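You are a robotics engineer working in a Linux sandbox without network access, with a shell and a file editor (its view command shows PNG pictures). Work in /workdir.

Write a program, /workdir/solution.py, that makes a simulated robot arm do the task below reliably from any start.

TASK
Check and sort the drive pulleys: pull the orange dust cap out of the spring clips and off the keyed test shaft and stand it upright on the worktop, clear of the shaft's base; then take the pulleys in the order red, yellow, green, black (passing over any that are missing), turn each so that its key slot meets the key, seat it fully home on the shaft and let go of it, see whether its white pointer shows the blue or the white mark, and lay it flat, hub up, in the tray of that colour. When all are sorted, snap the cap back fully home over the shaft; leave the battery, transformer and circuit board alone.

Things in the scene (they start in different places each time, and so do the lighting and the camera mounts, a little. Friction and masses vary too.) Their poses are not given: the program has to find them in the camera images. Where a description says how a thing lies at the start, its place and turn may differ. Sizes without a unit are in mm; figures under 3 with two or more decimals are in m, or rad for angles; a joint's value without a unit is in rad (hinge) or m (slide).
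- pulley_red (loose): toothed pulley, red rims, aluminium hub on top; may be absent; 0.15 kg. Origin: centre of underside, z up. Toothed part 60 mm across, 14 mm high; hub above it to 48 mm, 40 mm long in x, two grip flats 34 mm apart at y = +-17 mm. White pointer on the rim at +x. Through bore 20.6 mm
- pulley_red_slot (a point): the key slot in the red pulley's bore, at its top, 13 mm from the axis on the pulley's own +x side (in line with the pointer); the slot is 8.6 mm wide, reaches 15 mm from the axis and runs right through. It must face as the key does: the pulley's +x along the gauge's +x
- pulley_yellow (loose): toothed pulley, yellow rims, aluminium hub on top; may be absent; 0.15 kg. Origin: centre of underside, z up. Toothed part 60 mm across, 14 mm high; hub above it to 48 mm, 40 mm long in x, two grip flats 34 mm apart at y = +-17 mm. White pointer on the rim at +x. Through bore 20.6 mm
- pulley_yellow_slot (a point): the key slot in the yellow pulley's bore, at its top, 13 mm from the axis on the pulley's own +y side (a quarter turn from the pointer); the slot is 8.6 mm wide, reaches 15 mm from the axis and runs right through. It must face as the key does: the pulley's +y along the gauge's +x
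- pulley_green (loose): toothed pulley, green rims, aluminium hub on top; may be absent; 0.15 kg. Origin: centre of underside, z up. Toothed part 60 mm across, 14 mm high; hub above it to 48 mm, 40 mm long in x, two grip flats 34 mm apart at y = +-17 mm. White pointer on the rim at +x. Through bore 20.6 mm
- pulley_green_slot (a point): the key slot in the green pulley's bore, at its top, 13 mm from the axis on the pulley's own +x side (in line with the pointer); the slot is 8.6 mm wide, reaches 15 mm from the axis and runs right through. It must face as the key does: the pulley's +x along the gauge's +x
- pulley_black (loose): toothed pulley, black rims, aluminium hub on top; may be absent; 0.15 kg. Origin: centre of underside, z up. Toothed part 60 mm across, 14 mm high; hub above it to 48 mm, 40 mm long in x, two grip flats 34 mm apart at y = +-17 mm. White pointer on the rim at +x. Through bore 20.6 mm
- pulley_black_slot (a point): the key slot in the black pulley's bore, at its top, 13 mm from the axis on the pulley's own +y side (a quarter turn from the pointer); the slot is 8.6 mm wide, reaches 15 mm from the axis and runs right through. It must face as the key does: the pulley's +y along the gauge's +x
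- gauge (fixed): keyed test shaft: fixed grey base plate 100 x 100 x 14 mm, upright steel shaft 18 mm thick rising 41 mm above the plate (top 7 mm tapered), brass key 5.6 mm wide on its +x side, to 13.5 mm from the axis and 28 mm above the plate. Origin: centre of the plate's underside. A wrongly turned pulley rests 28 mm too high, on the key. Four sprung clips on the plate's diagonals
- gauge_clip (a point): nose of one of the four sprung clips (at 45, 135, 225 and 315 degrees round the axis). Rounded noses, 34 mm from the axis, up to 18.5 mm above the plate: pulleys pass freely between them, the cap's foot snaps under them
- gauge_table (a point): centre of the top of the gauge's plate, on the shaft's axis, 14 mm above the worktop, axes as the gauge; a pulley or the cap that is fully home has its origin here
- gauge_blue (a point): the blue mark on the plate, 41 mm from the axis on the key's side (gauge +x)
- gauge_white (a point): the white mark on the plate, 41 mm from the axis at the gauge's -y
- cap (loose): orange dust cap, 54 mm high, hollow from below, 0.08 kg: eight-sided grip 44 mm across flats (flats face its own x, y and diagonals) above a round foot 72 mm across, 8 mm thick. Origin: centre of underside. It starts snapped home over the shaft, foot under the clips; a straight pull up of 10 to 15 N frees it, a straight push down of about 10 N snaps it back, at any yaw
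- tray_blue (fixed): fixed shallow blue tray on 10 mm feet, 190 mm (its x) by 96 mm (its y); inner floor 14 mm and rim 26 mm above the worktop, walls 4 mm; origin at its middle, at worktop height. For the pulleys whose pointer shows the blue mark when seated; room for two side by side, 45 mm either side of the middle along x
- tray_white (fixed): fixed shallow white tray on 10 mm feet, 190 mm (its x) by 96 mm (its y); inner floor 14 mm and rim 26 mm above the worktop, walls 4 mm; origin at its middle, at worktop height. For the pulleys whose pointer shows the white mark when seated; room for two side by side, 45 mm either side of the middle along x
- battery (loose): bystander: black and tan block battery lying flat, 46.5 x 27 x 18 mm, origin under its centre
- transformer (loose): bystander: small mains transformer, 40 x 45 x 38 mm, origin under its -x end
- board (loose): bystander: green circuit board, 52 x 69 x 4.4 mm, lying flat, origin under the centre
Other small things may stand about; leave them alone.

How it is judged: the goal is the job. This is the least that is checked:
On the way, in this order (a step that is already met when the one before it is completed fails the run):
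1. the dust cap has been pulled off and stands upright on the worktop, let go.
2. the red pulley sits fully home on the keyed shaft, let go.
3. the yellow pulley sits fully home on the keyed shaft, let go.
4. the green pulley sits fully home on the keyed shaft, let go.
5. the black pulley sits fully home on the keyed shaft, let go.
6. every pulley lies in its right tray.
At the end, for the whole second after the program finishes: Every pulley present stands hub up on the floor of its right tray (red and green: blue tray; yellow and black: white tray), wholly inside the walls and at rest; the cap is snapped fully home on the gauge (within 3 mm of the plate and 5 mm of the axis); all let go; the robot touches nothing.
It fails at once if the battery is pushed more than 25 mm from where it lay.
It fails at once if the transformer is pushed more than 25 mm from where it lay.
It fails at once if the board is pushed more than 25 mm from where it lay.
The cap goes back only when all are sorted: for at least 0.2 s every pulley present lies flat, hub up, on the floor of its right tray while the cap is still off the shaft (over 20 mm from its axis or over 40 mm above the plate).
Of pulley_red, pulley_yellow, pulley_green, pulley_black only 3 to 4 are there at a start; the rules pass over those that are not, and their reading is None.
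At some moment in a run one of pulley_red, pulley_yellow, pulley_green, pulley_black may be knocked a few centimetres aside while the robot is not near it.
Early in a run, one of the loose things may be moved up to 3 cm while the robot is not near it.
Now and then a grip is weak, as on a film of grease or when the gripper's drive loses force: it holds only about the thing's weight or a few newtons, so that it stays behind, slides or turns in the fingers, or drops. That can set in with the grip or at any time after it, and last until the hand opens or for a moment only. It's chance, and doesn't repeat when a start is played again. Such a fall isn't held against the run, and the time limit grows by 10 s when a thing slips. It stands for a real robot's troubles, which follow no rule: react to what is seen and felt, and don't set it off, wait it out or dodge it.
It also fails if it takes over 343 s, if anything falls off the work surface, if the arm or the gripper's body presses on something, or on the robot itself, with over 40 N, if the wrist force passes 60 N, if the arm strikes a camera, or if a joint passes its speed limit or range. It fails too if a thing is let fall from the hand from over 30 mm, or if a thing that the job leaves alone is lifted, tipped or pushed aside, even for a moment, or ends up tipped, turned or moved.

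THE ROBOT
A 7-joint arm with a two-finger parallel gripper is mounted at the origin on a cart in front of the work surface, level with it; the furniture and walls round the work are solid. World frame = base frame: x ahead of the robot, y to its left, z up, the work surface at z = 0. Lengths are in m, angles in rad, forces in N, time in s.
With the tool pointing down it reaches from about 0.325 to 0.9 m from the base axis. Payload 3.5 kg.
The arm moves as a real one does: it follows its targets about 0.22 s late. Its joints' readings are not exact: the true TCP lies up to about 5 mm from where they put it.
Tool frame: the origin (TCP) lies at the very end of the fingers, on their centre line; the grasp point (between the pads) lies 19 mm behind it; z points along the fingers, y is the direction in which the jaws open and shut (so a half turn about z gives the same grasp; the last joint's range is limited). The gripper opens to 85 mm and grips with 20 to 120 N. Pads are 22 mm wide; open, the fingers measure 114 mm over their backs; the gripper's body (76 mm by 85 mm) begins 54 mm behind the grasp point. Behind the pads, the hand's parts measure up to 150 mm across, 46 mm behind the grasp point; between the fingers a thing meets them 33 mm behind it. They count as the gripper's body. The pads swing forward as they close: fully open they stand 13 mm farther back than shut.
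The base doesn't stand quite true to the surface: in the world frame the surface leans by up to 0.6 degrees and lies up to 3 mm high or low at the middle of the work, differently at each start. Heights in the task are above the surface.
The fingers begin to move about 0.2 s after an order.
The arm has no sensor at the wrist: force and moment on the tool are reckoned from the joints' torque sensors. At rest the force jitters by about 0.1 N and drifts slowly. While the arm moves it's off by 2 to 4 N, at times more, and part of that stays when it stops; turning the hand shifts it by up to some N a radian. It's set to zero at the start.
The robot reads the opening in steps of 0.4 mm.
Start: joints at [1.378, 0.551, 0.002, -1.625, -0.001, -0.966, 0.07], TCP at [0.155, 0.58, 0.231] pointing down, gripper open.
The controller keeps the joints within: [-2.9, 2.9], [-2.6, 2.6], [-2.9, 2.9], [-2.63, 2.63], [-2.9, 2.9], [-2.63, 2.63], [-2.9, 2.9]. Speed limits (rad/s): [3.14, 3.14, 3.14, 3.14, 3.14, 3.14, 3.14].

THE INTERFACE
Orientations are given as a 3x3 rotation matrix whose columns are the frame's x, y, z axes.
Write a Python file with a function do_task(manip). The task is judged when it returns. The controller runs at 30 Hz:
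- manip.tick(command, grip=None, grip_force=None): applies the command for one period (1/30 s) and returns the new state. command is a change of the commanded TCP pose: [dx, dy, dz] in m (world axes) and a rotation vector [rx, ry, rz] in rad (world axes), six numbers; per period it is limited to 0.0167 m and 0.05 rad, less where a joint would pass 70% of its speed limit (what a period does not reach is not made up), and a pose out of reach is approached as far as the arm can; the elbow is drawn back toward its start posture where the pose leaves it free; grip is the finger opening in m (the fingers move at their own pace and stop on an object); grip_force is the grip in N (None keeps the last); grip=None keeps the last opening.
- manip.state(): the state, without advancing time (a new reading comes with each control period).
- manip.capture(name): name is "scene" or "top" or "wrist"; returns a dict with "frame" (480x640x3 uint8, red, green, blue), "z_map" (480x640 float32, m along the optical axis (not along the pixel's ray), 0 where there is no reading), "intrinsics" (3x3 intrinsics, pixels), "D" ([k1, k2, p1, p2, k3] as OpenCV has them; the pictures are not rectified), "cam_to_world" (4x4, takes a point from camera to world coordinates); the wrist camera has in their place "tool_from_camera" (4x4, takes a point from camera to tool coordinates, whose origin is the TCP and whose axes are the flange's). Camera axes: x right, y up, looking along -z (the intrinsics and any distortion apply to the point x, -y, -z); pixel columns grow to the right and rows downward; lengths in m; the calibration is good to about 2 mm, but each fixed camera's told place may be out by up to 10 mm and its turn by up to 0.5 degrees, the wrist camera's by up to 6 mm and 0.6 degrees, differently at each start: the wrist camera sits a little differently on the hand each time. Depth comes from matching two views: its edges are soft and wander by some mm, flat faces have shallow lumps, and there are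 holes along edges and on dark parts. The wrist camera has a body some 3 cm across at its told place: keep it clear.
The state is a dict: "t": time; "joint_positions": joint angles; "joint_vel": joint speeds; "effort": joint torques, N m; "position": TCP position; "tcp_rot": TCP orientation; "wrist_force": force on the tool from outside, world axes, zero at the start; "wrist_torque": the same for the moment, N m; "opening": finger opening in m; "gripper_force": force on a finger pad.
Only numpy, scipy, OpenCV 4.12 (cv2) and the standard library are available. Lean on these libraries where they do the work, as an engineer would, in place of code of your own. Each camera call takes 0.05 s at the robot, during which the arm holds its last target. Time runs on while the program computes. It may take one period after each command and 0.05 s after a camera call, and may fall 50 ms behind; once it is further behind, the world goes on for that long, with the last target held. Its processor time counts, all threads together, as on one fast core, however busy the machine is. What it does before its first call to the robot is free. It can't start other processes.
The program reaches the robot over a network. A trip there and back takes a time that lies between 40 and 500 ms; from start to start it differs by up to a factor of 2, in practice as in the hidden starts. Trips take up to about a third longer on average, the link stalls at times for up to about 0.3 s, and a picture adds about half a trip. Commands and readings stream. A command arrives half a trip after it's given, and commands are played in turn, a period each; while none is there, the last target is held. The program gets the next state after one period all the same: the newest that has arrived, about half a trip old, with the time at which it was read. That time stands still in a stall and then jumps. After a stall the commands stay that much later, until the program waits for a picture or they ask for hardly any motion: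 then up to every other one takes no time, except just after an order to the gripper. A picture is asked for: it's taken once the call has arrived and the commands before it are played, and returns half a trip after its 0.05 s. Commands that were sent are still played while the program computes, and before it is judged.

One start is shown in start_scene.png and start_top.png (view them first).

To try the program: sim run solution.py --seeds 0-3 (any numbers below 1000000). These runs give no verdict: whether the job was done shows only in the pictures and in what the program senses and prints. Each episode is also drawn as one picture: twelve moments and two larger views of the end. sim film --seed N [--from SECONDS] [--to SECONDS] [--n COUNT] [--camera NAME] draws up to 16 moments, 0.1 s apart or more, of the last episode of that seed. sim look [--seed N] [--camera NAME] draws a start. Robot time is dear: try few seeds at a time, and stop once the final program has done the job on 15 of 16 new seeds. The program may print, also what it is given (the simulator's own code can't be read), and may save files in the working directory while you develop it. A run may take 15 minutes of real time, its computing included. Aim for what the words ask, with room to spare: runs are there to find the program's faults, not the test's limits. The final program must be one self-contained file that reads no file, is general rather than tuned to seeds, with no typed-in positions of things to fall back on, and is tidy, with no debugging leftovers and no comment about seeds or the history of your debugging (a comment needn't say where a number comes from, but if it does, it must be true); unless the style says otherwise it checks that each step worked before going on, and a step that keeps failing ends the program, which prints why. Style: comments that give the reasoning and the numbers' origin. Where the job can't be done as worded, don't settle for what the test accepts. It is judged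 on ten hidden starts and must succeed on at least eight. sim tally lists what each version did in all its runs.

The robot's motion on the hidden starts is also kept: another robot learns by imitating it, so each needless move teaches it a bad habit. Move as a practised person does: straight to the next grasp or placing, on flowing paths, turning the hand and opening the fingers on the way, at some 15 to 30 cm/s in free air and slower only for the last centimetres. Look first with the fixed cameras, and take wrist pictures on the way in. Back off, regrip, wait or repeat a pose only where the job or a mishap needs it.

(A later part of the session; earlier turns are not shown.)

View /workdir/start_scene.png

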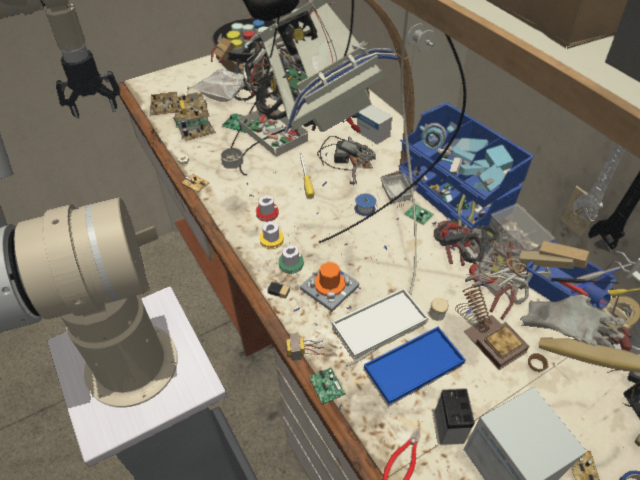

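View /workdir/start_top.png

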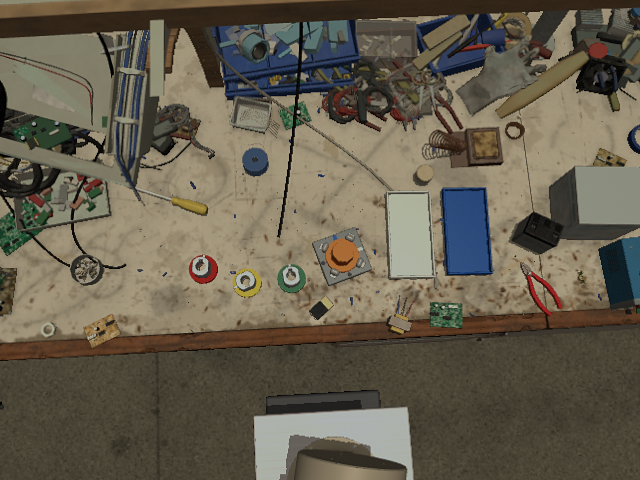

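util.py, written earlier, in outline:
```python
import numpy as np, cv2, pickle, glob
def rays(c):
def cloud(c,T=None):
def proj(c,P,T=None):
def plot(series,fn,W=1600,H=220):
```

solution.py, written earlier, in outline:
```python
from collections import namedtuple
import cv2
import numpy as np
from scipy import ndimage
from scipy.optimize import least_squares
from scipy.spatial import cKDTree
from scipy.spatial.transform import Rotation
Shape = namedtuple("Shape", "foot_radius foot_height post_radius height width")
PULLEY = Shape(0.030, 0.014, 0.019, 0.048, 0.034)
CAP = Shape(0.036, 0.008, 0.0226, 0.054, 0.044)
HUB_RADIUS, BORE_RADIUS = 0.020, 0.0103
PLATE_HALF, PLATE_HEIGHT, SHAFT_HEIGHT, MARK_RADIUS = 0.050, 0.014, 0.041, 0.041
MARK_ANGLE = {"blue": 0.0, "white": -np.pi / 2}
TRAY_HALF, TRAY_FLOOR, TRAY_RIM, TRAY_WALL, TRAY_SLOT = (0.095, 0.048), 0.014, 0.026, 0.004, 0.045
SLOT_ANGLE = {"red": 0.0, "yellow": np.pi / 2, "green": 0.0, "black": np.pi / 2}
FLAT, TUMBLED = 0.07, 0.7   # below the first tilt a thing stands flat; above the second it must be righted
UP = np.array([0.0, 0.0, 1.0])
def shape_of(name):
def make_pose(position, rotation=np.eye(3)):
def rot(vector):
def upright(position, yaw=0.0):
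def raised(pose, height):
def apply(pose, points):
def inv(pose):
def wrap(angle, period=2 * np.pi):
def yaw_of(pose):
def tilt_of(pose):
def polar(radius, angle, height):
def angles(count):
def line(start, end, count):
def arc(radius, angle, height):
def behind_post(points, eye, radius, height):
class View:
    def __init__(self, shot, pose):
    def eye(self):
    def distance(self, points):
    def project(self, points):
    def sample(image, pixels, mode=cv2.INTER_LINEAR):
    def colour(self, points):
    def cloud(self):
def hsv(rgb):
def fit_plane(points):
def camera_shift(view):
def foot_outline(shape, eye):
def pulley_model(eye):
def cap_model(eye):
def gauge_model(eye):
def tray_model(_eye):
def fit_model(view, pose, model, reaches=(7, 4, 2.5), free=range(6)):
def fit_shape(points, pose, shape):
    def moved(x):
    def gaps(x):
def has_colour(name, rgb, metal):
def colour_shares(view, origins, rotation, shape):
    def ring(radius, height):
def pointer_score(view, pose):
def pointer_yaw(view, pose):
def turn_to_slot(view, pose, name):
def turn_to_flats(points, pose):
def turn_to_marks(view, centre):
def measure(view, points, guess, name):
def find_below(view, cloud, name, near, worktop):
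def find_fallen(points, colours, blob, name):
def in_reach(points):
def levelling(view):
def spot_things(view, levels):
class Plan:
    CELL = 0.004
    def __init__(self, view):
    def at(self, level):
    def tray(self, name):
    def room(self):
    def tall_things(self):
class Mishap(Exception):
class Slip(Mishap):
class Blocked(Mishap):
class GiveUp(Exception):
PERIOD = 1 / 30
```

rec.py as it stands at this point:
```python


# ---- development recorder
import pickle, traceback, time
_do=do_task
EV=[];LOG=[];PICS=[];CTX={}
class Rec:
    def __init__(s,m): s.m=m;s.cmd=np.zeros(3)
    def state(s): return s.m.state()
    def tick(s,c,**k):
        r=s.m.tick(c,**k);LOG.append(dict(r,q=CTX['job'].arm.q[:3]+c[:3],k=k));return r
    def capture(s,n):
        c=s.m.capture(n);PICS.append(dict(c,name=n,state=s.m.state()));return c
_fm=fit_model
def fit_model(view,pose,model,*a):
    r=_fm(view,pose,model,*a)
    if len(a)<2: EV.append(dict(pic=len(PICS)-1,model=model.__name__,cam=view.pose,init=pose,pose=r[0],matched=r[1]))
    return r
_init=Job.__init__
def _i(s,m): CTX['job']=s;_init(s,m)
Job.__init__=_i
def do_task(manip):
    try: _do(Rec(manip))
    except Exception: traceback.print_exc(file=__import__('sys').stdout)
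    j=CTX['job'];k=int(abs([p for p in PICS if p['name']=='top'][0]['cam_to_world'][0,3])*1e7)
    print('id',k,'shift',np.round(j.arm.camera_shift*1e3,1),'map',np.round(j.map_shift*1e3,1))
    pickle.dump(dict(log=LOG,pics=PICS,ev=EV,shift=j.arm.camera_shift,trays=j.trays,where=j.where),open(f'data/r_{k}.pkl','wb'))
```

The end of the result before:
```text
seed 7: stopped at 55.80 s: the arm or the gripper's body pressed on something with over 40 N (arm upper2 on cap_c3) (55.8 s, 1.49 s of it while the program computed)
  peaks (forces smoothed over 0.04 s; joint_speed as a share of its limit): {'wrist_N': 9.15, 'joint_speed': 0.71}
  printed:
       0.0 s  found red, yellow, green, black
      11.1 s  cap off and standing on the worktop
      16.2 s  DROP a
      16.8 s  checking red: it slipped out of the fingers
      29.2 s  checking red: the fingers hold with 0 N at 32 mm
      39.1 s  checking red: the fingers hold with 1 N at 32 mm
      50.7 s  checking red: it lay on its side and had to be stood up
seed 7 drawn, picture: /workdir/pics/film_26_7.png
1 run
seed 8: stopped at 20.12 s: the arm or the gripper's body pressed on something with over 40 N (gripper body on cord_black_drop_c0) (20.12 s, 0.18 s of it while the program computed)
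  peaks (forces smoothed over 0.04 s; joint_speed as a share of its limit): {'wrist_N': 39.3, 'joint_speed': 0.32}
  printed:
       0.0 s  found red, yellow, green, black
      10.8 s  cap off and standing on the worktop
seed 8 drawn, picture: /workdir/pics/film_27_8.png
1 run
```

```bash
cd /workdir; sim film --seed 7 --from 15.8 --to 55.8 --n 16; sim film --seed 8 --from 16 --to 20.1 --n 8; ls -t pics | head -3; ls -t data/r_* | head -3
```

```text
picture: /workdir/pics/part_0_7.png
picture: /workdir/pics/part_1_8.png
part_1_8.png
part_0_7.png
film_26_7.png
data/r_2267571.pkl
data/r_2213088.pkl
data/r_2032705.pkl
```

View /workdir/pics/part_0_7.png

View /workdir/pics/part_1_8.png

```bash
cd /workdir; sim film --seed 7 --from 16.2 --to 52 --n 16 --camera wrist
```

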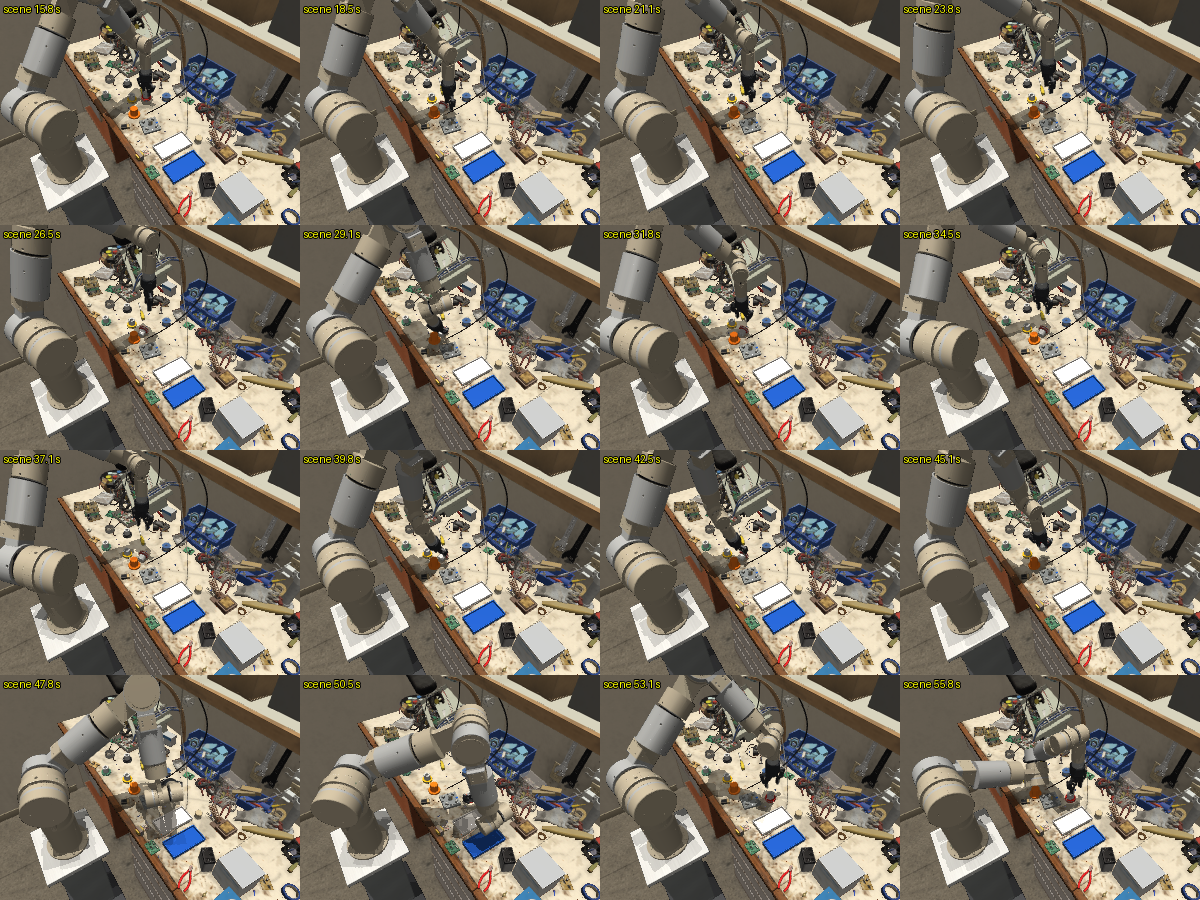

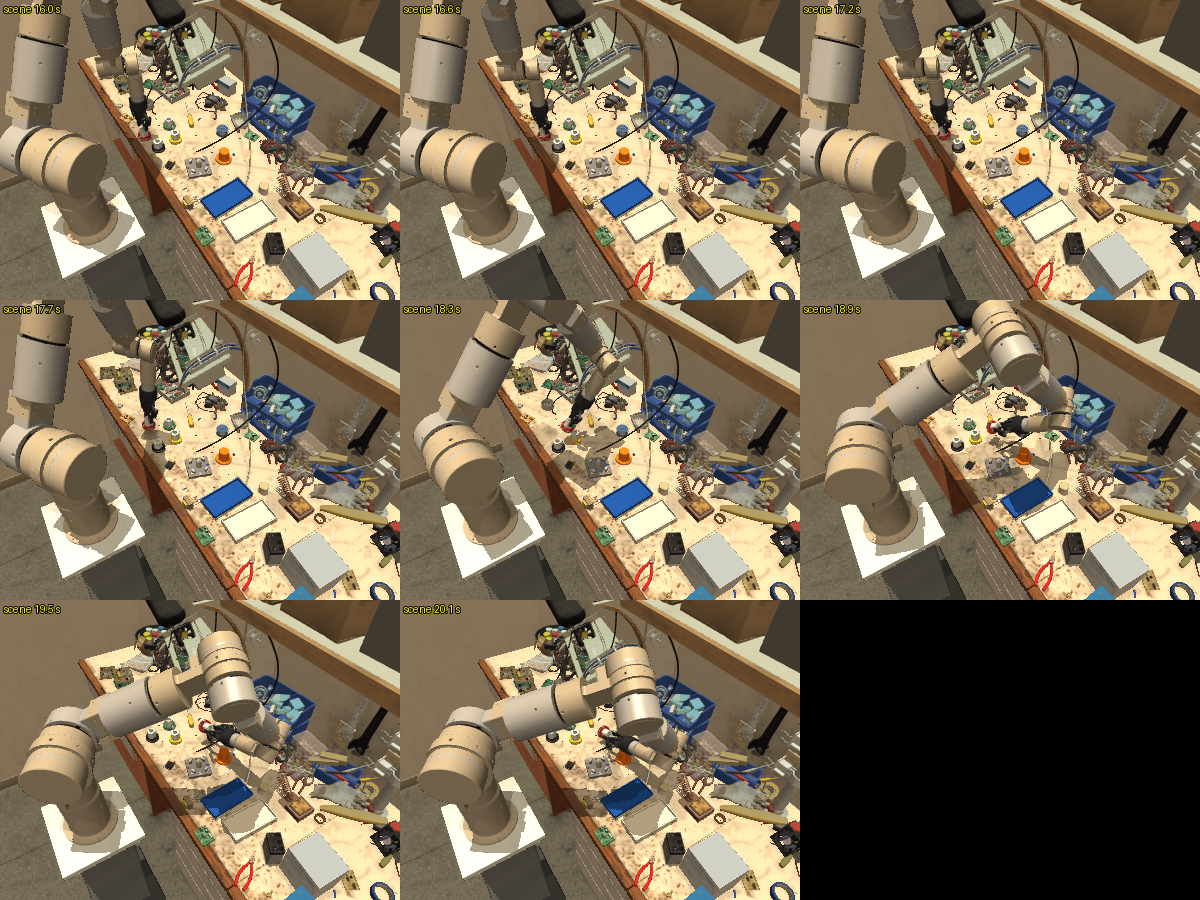

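```text
picture: /workdir/pics/part_2_7.png
```

View /workdir/pics/part_2_7.png

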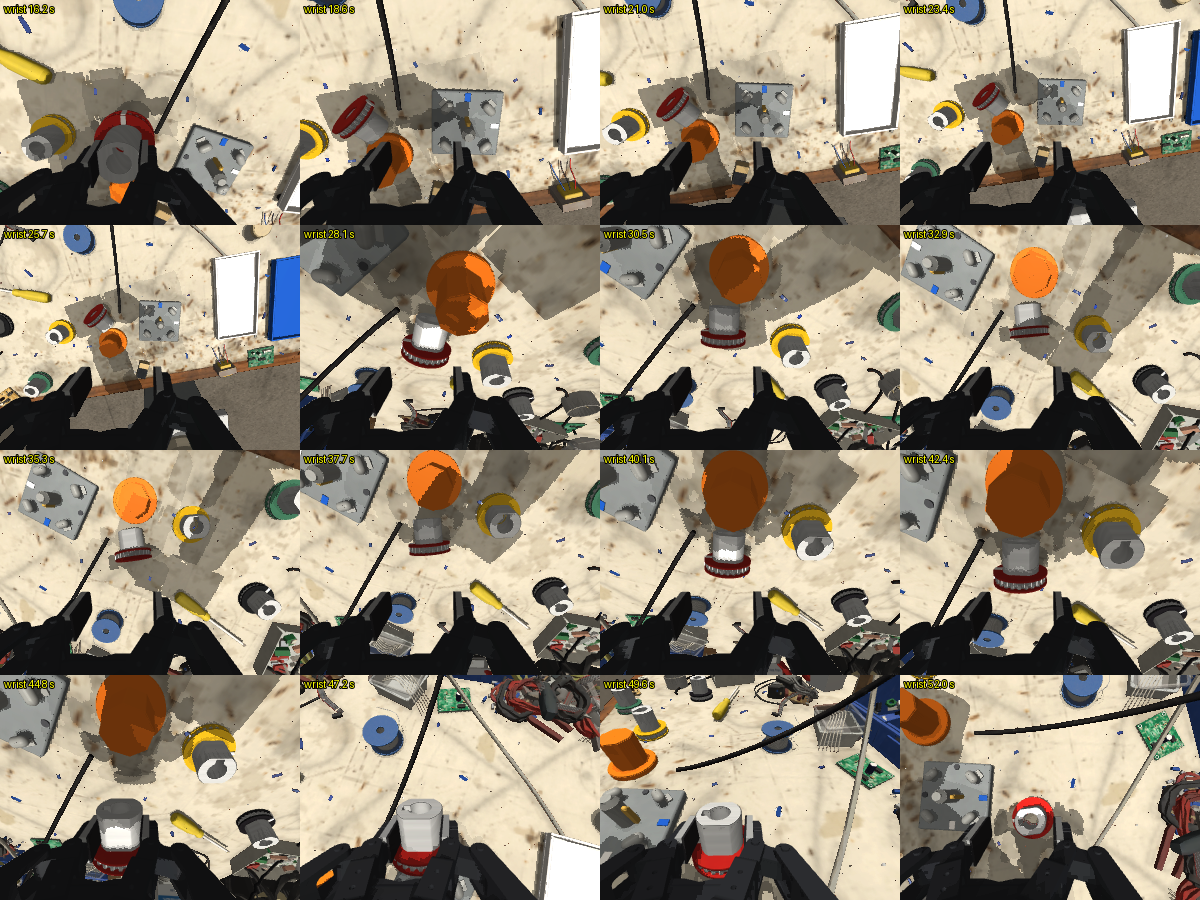

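```bash
cd /workdir; cat > kin.py <<'E'
import pickle,numpy as np,itertools
from scipy.spatial.transform import Rotation as Ro
logs=[pickle.load(open(f'data/r_{k}.pkl','rb'))['log'] for k in('2213088','2269945','2032705','2267571','2069345')]
L=[l for g in logs for l in g[::15]]
Q=np.array([l['joint_positions'] for l in L]);P=np.array([l['position'] for l in L]);R=np.array([l['tcp_rot'] for l in L])
def frames(Q,sg):
    F=[np.tile(np.eye(3),(len(Q),1,1))]
    for i in range(7): F.append(F[-1]@Ro.from_euler('zy'[i%2],Q[:,i:i+1]*sg[i]).as_matrix())
    return F
res=[]
for sg in itertools.product((1,-1),repeat=7):
    E=frames(Q,sg)[-1].transpose(0,2,1)@R;res.append((E.std(0).sum(),sg,E.mean(0)))
res.sort(key=lambda r:r[0])
for r in res[:3]: print(r[0],r[1],r[2].round(3).tolist())
sg=res[0][1];F=frames(Q,sg)
cols=[(0,2),(1,0),(2,0),(2,1),(2,2),(3,0),(4,0),(4,1),(4,2),(5,0),(6,1),(6,0),(7,2),(7,0),(7,1)]
A=np.stack([F[i][:,:,k].ravel() for i,k in cols],1);x=np.linalg.lstsq(A,P.ravel(),rcond=None)[0]
print(dict(zip(cols,x.round(4).tolist())),(A@x-P.ravel()).std())
for g in logs:
    q=np.array([l['joint_positions'] for l in g]);print(q.min(0).round(2),q.max(0).round(2))
E
python3 kin.py
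cat > v12.py <<'E'
from solution import *
import util
im=np.full((1000,1900,3),255,np.uint8)
def put(P,c):
    P=P[(P[:,0]>.45)&(P[:,0]<.95)&(P[:,1]>-.2)&(P[:,1]<.5)&(P[:,2]>.012)&(P[:,2]<.45)]
    H=P[P[:,2]>.06];im[((.95-H[:,0])*1500).astype(int),((.5-H[:,1])*1500).astype(int)]=c
    P=P[(P[:,1]>.0)&(P[:,1]<.12)];im[(990-P[:,2]*1500).astype(int),(1100+(P[:,0]-.45)*1500).astype(int)]=c
d=util.load('2213088')
for i,c in((1,(0,160,0)),(2,(0,0,0))):
    p=d['pics'][i];v=View(p,p['cam_to_world']);v.pose=levelling(v)@v.pose;print(p['name']);put(util.cloud(p,v.pose)[p['z_map']>0],c)
for i in(3,8,29,22,23):
    p=d['pics'][i];H=make_pose(p['state']['position'],p['state']['tcp_rot']);v=View(p,H@make_pose(d['shift'])@p['tool_from_camera']);cl=v.cloud().reshape(-1,3);l=apply(inv(H),cl)
    put(cl[(l[:,2]>.02)|(l[:,0]>.05)],(0,0,255))
im[990::-150,1100::3]=(255,0,0);im[::3,1175::150]=(255,0,0);im[75::150,:1050:3]=(255,0,0);im[:750:3,:1051:150]=(255,0,0)
cv2.imwrite('a.png',im)
E
python3 v12.py
cat solution.py - > gt.py <<'E'
def do_task(m):
    j=Job(m);a=j.arm;a.order={'grip':0.}
    a.follow([(np.array([.5,.355,.18,3.,0,0]),.25)]);a.look();f0=a.state['wrist_force']
    for i in range(400):
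        a.step(a.q+np.array([.0004,0,0,0,0,0]));f=a.state['wrist_force']-f0
        if i%20==0: print(a.state['position'].round(3),f.round(1))
        if np.linalg.norm(f)>7: print('contact',a.state['position'].round(3),f.round(1));a.step(a.q-np.array([.012,0,0,0,0,0]));break
    a.follow([(a.q-np.array([.03,0,0,0,0,0]),.1)])
E
sim run gt.py --seeds 3
```

View /workdir/a.png

```text
2.352524918167543e-14 (1, 1, 1, -1, 1, -1, 1) [[-1.0, -0.0, -0.0], [0.0, -1.0, 0.0], [-0.0, -0.0, 1.0]]
0.5642133078456155 (1, -1, 1, 1, 1, 1, 1) [[-0.976, 0.001, -0.088], [0.002, -1.0, -0.018], [-0.088, -0.018, 0.975]]
1.3528024253139876 (1, 1, 1, -1, -1, -1, 1) [[-0.931, 0.146, 0.019], [-0.142, -0.931, 0.051], [0.049, 0.042, 0.98]]
{(0, 2): 0.3439, (1, 0): -0.0, (2, 0): 0.0, (2, 1): 0.1173, (2, 2): 0.5265, (3, 0): -0.0, (4, 0): 0.0, (4, 1): -0.0943, (4, 2): 0.3921, (5, 0): -0.0, (6, 1): -0.0643, (6, 0): -0.0, (7, 2): 0.3379, (7, 0): -0.0, (7, 1): 0.0} 4.1998522271385163e-16
[-0.43  0.43 -0.49 -2.36 -0.49 -0.97 -1.15] [ 1.38  1.01  0.48 -1.32  0.54 -0.2   2.04]
[-0.65  0.43 -0.39 -2.4  -0.23 -0.97 -2.5 ] [ 1.38  0.85  0.31 -1.62  0.47  0.15  1.19]
[-0.52  0.46 -0.54 -2.27 -0.57 -0.97 -2.21] [ 1.38  0.93  0.41 -1.54  0.5  -0.07  1.05]
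[-0.43  0.48 -0.56 -2.2  -0.35 -0.97 -1.26] [ 1.38  0.9   0.37 -1.58  0.57 -0.14  1.85]
[-0.41  0.45 -0.76 -2.29 -0.48 -0.97 -2.56] [ 1.38  1.01  0.53 -1.63  0.75 -0.1   2.72]
scene
top
seed 3: ran (18.31 s)
  peaks (forces smoothed over 0.04 s; joint_speed as a share of its limit): {'wrist_N': 1.16, 'joint_speed': 0.43}
  printed:
    [0.501 0.359 0.187] [ 0.2 -0.   0.2]
    [0.505 0.359 0.187] [-0.2 -0.8  0.7]
    [0.513 0.359 0.187] [-0.8  0.3  1.3]
    [0.521 0.359 0.187] [-1.3  0.8  2.2]
    [0.529 0.359 0.187] [0.4 0.8 1.2]
    [0.537 0.359 0.187] [1.1 1.5 1.1]
    [0.545 0.359 0.187] [0.9 1.2 3. ]
    [0.553 0.359 0.187] [-0.4  0.   1.5]
    [0.56  0.359 0.187] [ 0.3 -0.3  1.7]
    [0.568 0.359 0.187] [0.3 0.9 0.7]
    [0.576 0.359 0.187] [-0.6  0.6  0.9]
    [0.584 0.359 0.187] [0.4 0.9 1.8]
    [0.592 0.359 0.187] [-0.1  0.4  1. ]
    [0.6   0.359 0.187] [-0.1  0.3  0.3]
    [0.608 0.359 0.187] [0.  0.6 0.1]
    [0.616 0.359 0.187] [-0.5  0.4  1. ]
    [0.624 0.359 0.187] [-0.3  0.7  0.1]
    [0.632 0.359 0.187] [0.1 1.5 0.9]
    [0.64  0.359 0.187] [-1.2  1.   0.3]
    [0.648 0.359 0.187] [-0.  -0.3  0.8]
seed 3 drawn, picture: /workdir/pics/film_28_3.png
1 run
```

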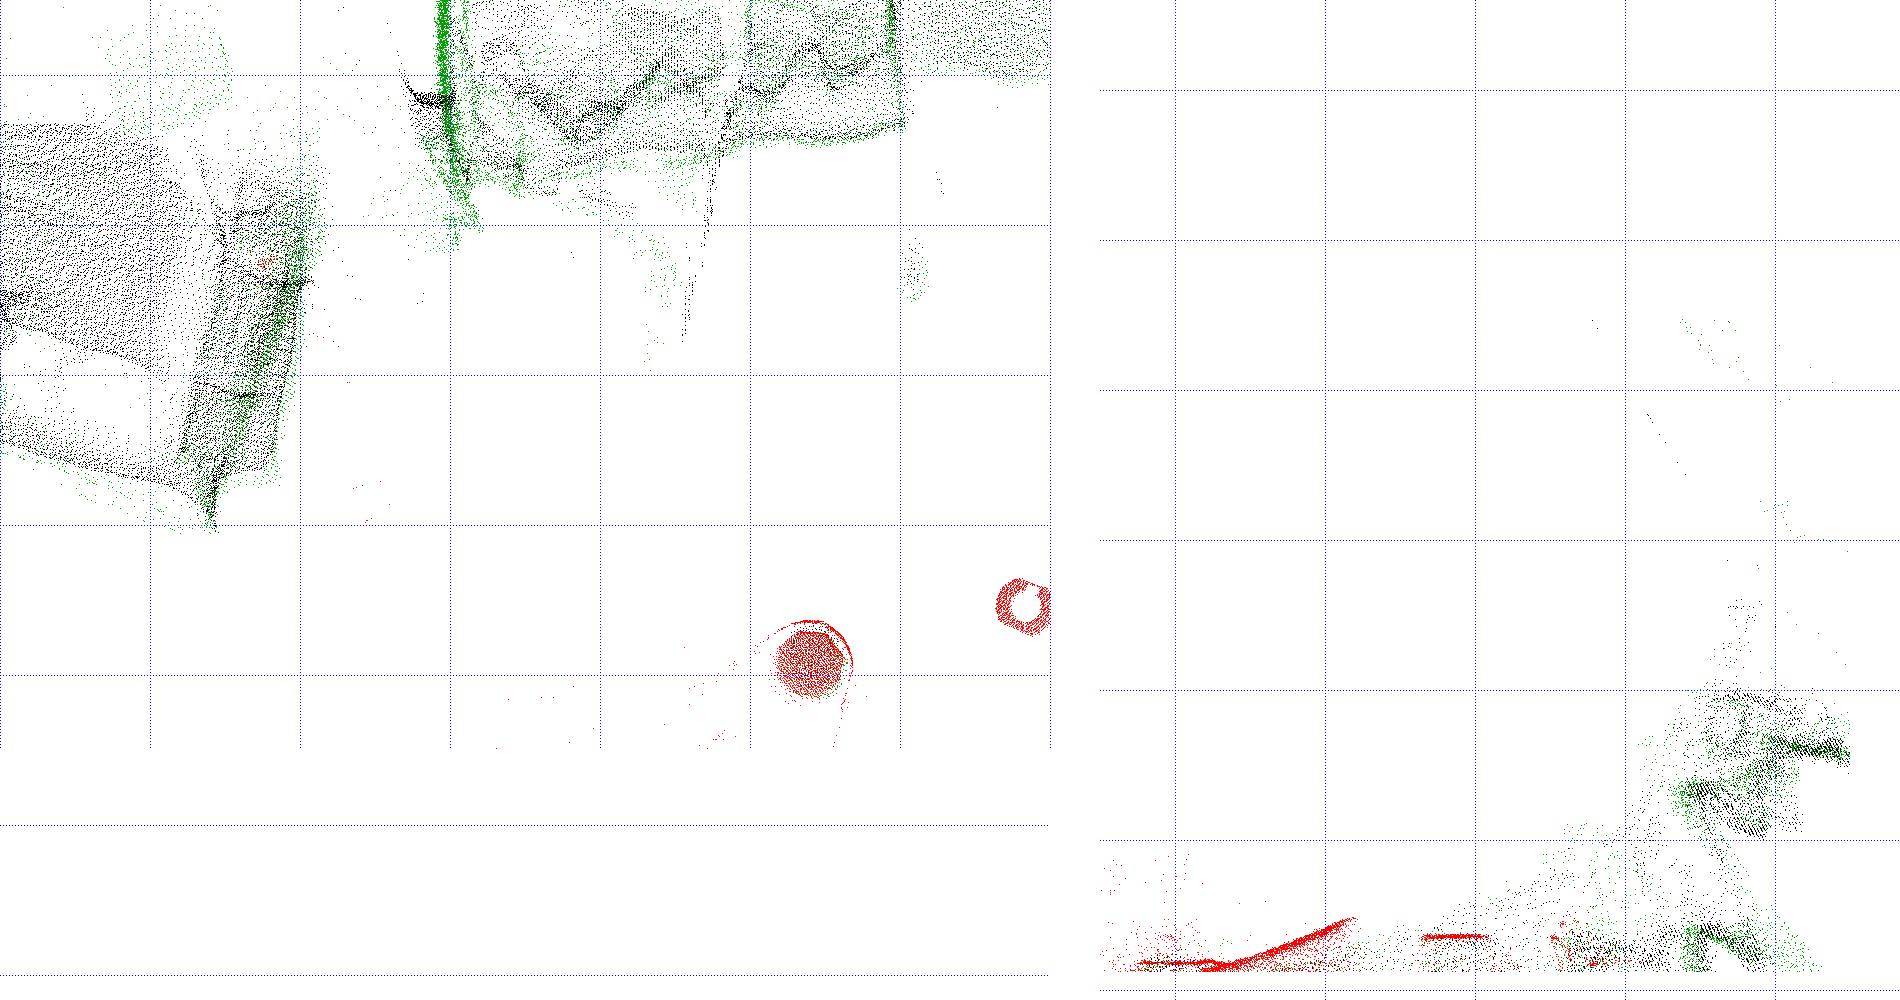

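```bash
cd /workdir; cat > emu.py <<'E'
import numpy as np,pickle
from scipy.spatial.transform import Rotation as Ro
SG=[1,1,1,-1,1,-1,1];OFF=np.array([(0,0,.3439),(0,0,0),(0,.1173,.5265),(0,0,0),(0,-.0943,.3921),(0,0,0),(0,-.0643,0)]);q0=np.array([1.378,.551,.002,-1.625,-.001,-.966,.07]);LIM=np.array([2.9,2.6,2.9,2.63,2.9,2.63,2.9])-.03
def fk(q):
    R=np.eye(3);p=np.zeros(3);ax=[];ps=[]
    for i in range(7):
        p=p+R@OFF[i];c,s=np.cos(q[i]*SG[i]),np.sin(q[i]*SG[i]);ax.append(R[:,2-i%2]*SG[i]);ps.append(p)
        R=R@(np.array([[c,-s,0],[s,c,0],[0,0,1]]) if i%2==0 else np.array([[c,0,s],[0,1,0],[-s,0,c]]))
    p=p+R[:,2]*.3379;ax=np.array(ax);return p,R@np.diag([-1.,-1,1]),np.vstack([np.cross(ax,p-np.array(ps)).T,ax.T]),ps
def step(q,P,Rt,k,W=np.ones(7)):
    for it in range(3):
        p,R,J,_=fk(q);e=np.r_[P-p,Ro.from_matrix(Rt@R.T).as_rotvec()];Ji=J.T@np.linalg.inv(J@J.T+1e-4*np.eye(6))
        dq=Ji@e+((np.eye(7)-Ji@J)@(k*W*(q0-q)) if it==0 else 0);q=np.clip(q+dq,-LIM,LIM)
    return q
if __name__=='__main__':
    from scipy.optimize import least_squares
    for key in('2213088','2269945'):
        L=pickle.load(open(f'data/r_{key}.pkl','rb'))['log'][:1300];Q=np.array([l['joint_positions'] for l in L])
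        def f(x):
            q=Q[0];o=[];W=np.array([x[1],1,1,1,1,1,x[2]])
            for l in L: q=step(q,l['position'],l['tcp_rot'],x[0],W);o.append(q)
            return (np.array(o)-Q).ravel()
        r=least_squares(f,[.02,.3,.3],max_nfev=8);print(r.x,r.fun.std(),abs(r.fun).max())
E
OMP_NUM_THREADS=1 python3 emu.py
```

```text
[ 0.01958452  0.01247853 -0.00038595] 0.0038666866919515254 0.0326518001476826
[0.02104114 0.01473094 0.00113507] 0.00333153333400691 0.030516649092893422
```

```bash
cd /workdir; cat > sweep.py <<'E'
from emu import *
from solution import hand_pose,apply,UP
from multiprocessing import Pool
W=np.array([0,1,1,1,1,1,0.])
def run(q,a,b,n):
    m=np.zeros(4)
    for u in np.linspace(0,1,n):
        H=hand_pose(a+(b-a)*u);o=q;q=step(q,H[:3,3],H[:3,:3],.04,W);p,R,_,ps=fk(q)
        m=np.maximum(m,[abs(q[2]),abs(q[4]),np.linalg.norm(p-H[:3,3])*1e3+100*np.linalg.norm(R-H[:3,:3]),abs(q-o).max()*15])
    return q,m
home=np.array([.5,0,.105,0,0,0.]);qh,_=run(q0,np.array([.155,.58,.231,1.308,0,0]),home,60);qh,_=run(qh,home,home,100)
def bend(H):
    w=apply(H,-.338*UP);r=np.hypot(*w[:2]);z=w[2]-.344;d=np.hypot(r,z)
    slope=np.arctan2(z,r)-np.arccos(np.clip((d*d+.392**2-.527**2)/(2*d*.392),-1,1))
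    return slope-np.arctan2(H[2,2],H[:2,2]@w[:2]/r)
def case(x):
    r,lean,yaw=x;t=np.array([r,0,.035,yaw,0,np.radians(lean)]);q,m1=run(qh,home,t,45);q,m2=run(q,t,t,60);q6=q[5];q,m3=run(q,t,home,45);q,m4=run(q,home,home,60)
    m=np.max([m1,m2,m3,m4],0);return f"{m[0]:.1f}/{m[2]:3.0f}/{m[3]:.1f}{'!' if abs(q-qh).max()>.5 else ' '}({bend(hand_pose(t)):+.2f})"
if __name__=='__main__':
  ys=[-3.2,-2.6,-1.57,-.7,0,.7,1.57,2.6,3.2]
  with Pool(4) as P:
    print('q3max/err/speed(bend)',ys)
    for lean in(0,-16,16,-24,24,40,-50):
        for r in(.36,.44,.55,.68): print(lean,r,*P.map(case,[(r,lean,y) for y in ys]),sep='\t')
E
OMP_NUM_THREADS=1 python3 sweep.py
```

```text
q3max/err/speed(bend) [-3.2, -2.6, -1.57, -0.7, 0, 0.7, 1.57, 2.6, 3.2]
0	0.36	0.4/  0/1.0 (+0.10)	0.4/  0/0.8 (+0.10)	0.2/  0/0.5 (+0.10)	0.2/  0/0.2 (+0.10)	0.1/  0/0.2 (+0.10)	0.2/  0/0.3 (+0.10)	0.4/  0/0.6 (+0.10)	0.5/  0/0.9 (+0.10)	0.5/  0/1.1 (+0.10)
0	0.44	0.5/  0/1.0 (+0.27)	0.4/  0/0.8 (+0.27)	0.3/  0/0.5 (+0.27)	0.2/  0/0.2 (+0.27)	0.1/  0/0.1 (+0.27)	0.2/  0/0.2 (+0.27)	0.3/  0/0.5 (+0.27)	0.5/  0/0.9 (+0.27)	0.5/  0/1.0 (+0.27)
0	0.55	0.5/  1/1.0 (+0.48)	0.4/  0/0.8 (+0.48)	0.3/  0/0.5 (+0.48)	0.2/  0/0.2 (+0.48)	0.1/  0/0.1 (+0.48)	0.2/  0/0.2 (+0.48)	0.3/  0/0.5 (+0.48)	0.4/  0/0.8 (+0.48)	0.5/  1/1.0 (+0.48)
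0	0.68	0.4/  4/1.1 (+0.73)	0.4/  0/0.9 (+0.73)	0.2/  0/0.6 (+0.73)	0.1/  0/0.3 (+0.73)	0.1/  0/0.2 (+0.73)	0.2/  0/0.2 (+0.73)	0.3/  0/0.5 (+0.73)	0.4/  0/0.8 (+0.73)	0.5/  1/1.0 (+0.73)
-16	0.36	0.6/  1/1.1 (+0.55)	0.6/  0/0.9 (+0.50)	0.5/  0/0.6 (+0.16)	0.2/  0/0.3 (-0.28)	0.1/ 16/0.5 (-0.47)	0.4/ 34/0.3 (-0.28)	0.5/  0/0.7 (+0.16)	0.5/  0/1.0 (+0.50)	0.5/  1/1.2 (+0.55)
-16	0.44	0.6/  1/1.1 (+0.70)	0.6/  0/0.9 (+0.65)	0.6/  0/0.6 (+0.32)	0.3/  0/0.2 (-0.09)	0.1/  0/0.3 (-0.25)	0.3/  0/0.3 (-0.09)	0.5/  0/0.6 (+0.32)	0.6/  0/1.0 (+0.65)	0.6/  1/1.1 (+0.70)
-16	0.55	0.6/  3/1.1 (+0.92)	0.5/  0/0.9 (+0.86)	0.5/  0/0.6 (+0.52)	0.4/  0/0.3 (+0.13)	0.1/  0/0.2 (-0.01)	0.3/  0/0.3 (+0.13)	0.5/  0/0.6 (+0.52)	0.6/  0/0.9 (+0.86)	0.6/  1/1.1 (+0.92)
-16	0.68	0.6/ 17/1.1 (+1.20)	0.5/  0/1.0 (+1.14)	0.4/  0/0.7 (+0.76)	0.3/  0/0.4 (+0.38)	0.1/  0/0.1 (+0.25)	0.3/  0/0.3 (+0.38)	0.5/  0/0.6 (+0.76)	0.6/  0/0.9 (+1.14)	0.6/  2/1.0 (+1.20)
16	0.36	0.8/  1/4.7 (-0.47)	0.5/  0/4.6 (-0.35)	0.2/  0/0.5 (+0.16)	0.1/  0/0.2 (+0.47)	0.1/  0/0.1 (+0.55)	0.2/  0/0.2 (+0.47)	0.4/  0/0.5 (+0.16)	0.5/  0/1.2 (-0.35)	0.6/ 24/1.5 (-0.47)
16	0.44	0.5/  0/3.3 (-0.25)	0.3/  0/1.4 (-0.15)	0.2/  0/0.4 (+0.32)	0.1/  0/0.2 (+0.62)	0.1/  0/0.1 (+0.70)	0.2/  0/0.2 (+0.62)	0.3/  0/0.5 (+0.32)	0.5/  0/1.1 (-0.15)	0.6/  1/1.3 (-0.25)
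16	0.55	0.5/  0/1.1 (-0.00)	0.3/  0/0.8 (+0.08)	0.1/  0/0.5 (+0.52)	0.1/  0/0.2 (+0.83)	0.1/  0/0.1 (+0.92)	0.1/  0/0.2 (+0.83)	0.3/  0/0.4 (+0.52)	0.5/  0/0.8 (+0.08)	0.5/  0/1.1 (-0.00)
16	0.68	0.4/  1/1.3 (+0.25)	0.3/  0/0.8 (+0.33)	0.2/  0/0.5 (+0.76)	0.2/  0/0.3 (+1.10)	0.2/  0/0.3 (+1.20)	0.1/  0/0.2 (+1.10)	0.2/  0/0.4 (+0.76)	0.4/  0/0.7 (+0.33)	0.5/  0/1.1 (+0.25)
-24	0.36	0.7/  1/1.2 (+0.74)	0.7/  0/1.1 (+0.68)	0.7/  0/0.6 (+0.24)	0.3/  0/0.4 (-0.47)	0.1/123/0.7 (-0.86)	0.4/128/0.4 (-0.47)	0.8/  0/0.8 (+0.24)	0.7/  0/1.1 (+0.68)	0.7/  1/1.2 (+0.74)
-24	0.44	0.6/  2/1.1 (+0.90)	0.6/  0/1.0 (+0.84)	0.7/  0/0.7 (+0.38)	0.4/  0/0.3 (-0.27)	0.1/  0/0.5 (-0.56)	0.5/  0/0.4 (-0.27)	0.7/  0/0.8 (+0.38)	0.7/  0/1.1 (+0.84)	0.7/  1/1.2 (+0.90)
-24	0.55	0.6/  6/1.1 (+1.12)	0.6/  0/1.0 (+1.05)	0.6/  0/0.7 (+0.57)	0.5/  0/0.3 (-0.04)	0.1/  0/0.3 (-0.28)	0.5/  0/0.4 (-0.04)	0.7/  0/0.7 (+0.57)	0.7/  0/1.0 (+1.05)	0.7/  1/1.1 (+1.12)
-24	0.68	0.7/ 22/1.2 (+1.43)	0.5/  0/1.0 (+1.35)	0.5/  0/0.7 (+0.80)	0.5/  0/0.4 (+0.20)	0.1/  0/0.2 (-0.01)	0.4/  0/0.3 (+0.20)	0.6/  0/0.6 (+0.80)	0.7/  0/0.9 (+1.35)	0.7/  2/1.1 (+1.43)
24	0.36	0.9/  0/3.6 (-0.86)	0.6/  0/2.8 (-0.60)	0.1/  0/0.5 (+0.24)	0.1/  0/0.2 (+0.64)	0.1/  0/0.1 (+0.74)	0.2/  0/0.2 (+0.64)	0.4/  0/0.5 (+0.24)	0.6/  6/1.3 (-0.60)	0.6/109/1.7 (-0.86)
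24	0.44	0.8/  0/3.7 (-0.55)	0.4/  0/3.0 (-0.37)	0.2/  0/0.4 (+0.38)	0.1/  0/0.2 (+0.80)	0.1/  0/0.1 (+0.90)	0.1/  0/0.2 (+0.80)	0.4/  0/0.4 (+0.38)	0.6/  0/1.2 (-0.37)	0.6/  1/1.5 (-0.55)
24	0.55	0.6/  0/3.8 (-0.27)	0.4/  0/1.4 (-0.13)	0.2/  0/0.5 (+0.57)	0.2/  0/0.2 (+1.01)	0.1/  0/0.2 (+1.12)	0.1/  0/0.2 (+1.01)	0.3/  0/0.4 (+0.57)	0.6/  0/1.1 (-0.13)	0.6/  1/1.4 (-0.27)
24	0.68	0.5/  0/1.3 (-0.01)	0.3/  0/0.7 (+0.12)	0.3/  0/0.5 (+0.80)	0.3/  0/0.3 (+1.29)	0.2/  0/0.5 (+1.43)	0.1/  0/0.3 (+1.29)	0.2/  0/0.4 (+0.80)	0.4/  0/0.9 (+0.12)	0.5/  0/1.1 (-0.01)
40	0.36	0.9/149/2.5 (-2.04)	0.4/  1/1.8 (-1.08)	0.2/  0/0.5 (+0.46)	0.1/  0/0.2 (+0.98)	0.1/  0/0.2 (+1.10)	0.1/  0/0.2 (+0.98)	0.5/  0/0.6 (+0.46)	0.8/ 56/2.1 (-1.08)	1.2/166/4.1!(-2.04)
40	0.44	0.7/ 29/2.7 (-1.33)	0.4/  0/2.0 (-0.83)	0.2/  0/0.5 (+0.57)	0.2/  0/0.3 (+1.13)	0.1/  0/0.3 (+1.27)	0.1/  0/0.3 (+1.13)	0.4/  0/0.5 (+0.57)	0.8/  0/1.7 (-0.83)	0.8/ 74/1.9 (-1.33)
40	0.55	0.8/  0/3.2 (-0.88)	0.3/  0/2.4 (-0.56)	0.3/  0/0.4 (+0.73)	0.3/  0/0.3 (+1.36)	0.2/  0/0.3 (+1.52)	0.1/  0/0.3 (+1.36)	0.3/  0/0.4 (+0.73)	0.9/  0/1.7 (-0.56)	0.8/  1/1.8 (-0.88)
40	0.68	0.7/  0/4.6 (-0.55)	0.4/  0/3.9 (-0.30)	0.4/  0/0.4 (+0.94)	0.5/  0/0.5 (+1.71)	0.4/  0/1.0 (+1.97)	0.2/  0/0.5 (+1.71)	0.2/  0/0.4 (+0.94)	0.9/  0/2.0 (-0.30)	0.8/  1/2.0 (-0.55)
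-50	0.36	0.8/  2/1.5 (+1.30)	0.8/  1/1.5 (+1.23)	0.9/  0/1.3 (+0.63)	0.5/  0/0.7 (-0.78)	2.9/1167/83.8!(-3.01)	0.3/177/0.9 (-0.78)	1.3/ 67/1.6 (+0.63)	1.0/  0/1.5 (+1.23)	0.9/  1/1.6 (+1.30)
-50	0.44	0.8/  4/1.4 (+1.48)	0.8/  1/1.4 (+1.40)	0.9/  0/1.2 (+0.73)	0.6/  0/0.6 (-0.73)	0.5/110/1.2 (-1.89)	0.4/ 99/0.7 (-0.73)	1.2/  0/1.3 (+0.73)	1.0/  0/1.4 (+1.40)	0.9/  1/1.5 (+1.48)
-50	0.55	0.8/ 17/1.3 (+1.76)	0.8/  1/1.4 (+1.66)	0.9/  0/1.1 (+0.87)	0.7/  0/0.5 (-0.58)	0.1/  0/0.7 (-1.31)	0.9/  0/0.7 (-0.58)	1.1/  0/1.1 (+0.87)	0.9/  0/1.3 (+1.66)	0.9/  1/1.5 (+1.76)
-50	0.68	2.0/ 76/10.7 (+2.35)	0.7/  0/3.0 (+2.21)	0.9/  0/1.0 (+1.08)	0.8/  0/0.6 (-0.36)	0.1/  0/0.5 (-0.90)	0.9/  0/0.7 (-0.36)	1.0/  0/1.0 (+1.08)	1.0/  0/2.0 (+2.21)	1.6/ 11/6.8 (+2.35)
```

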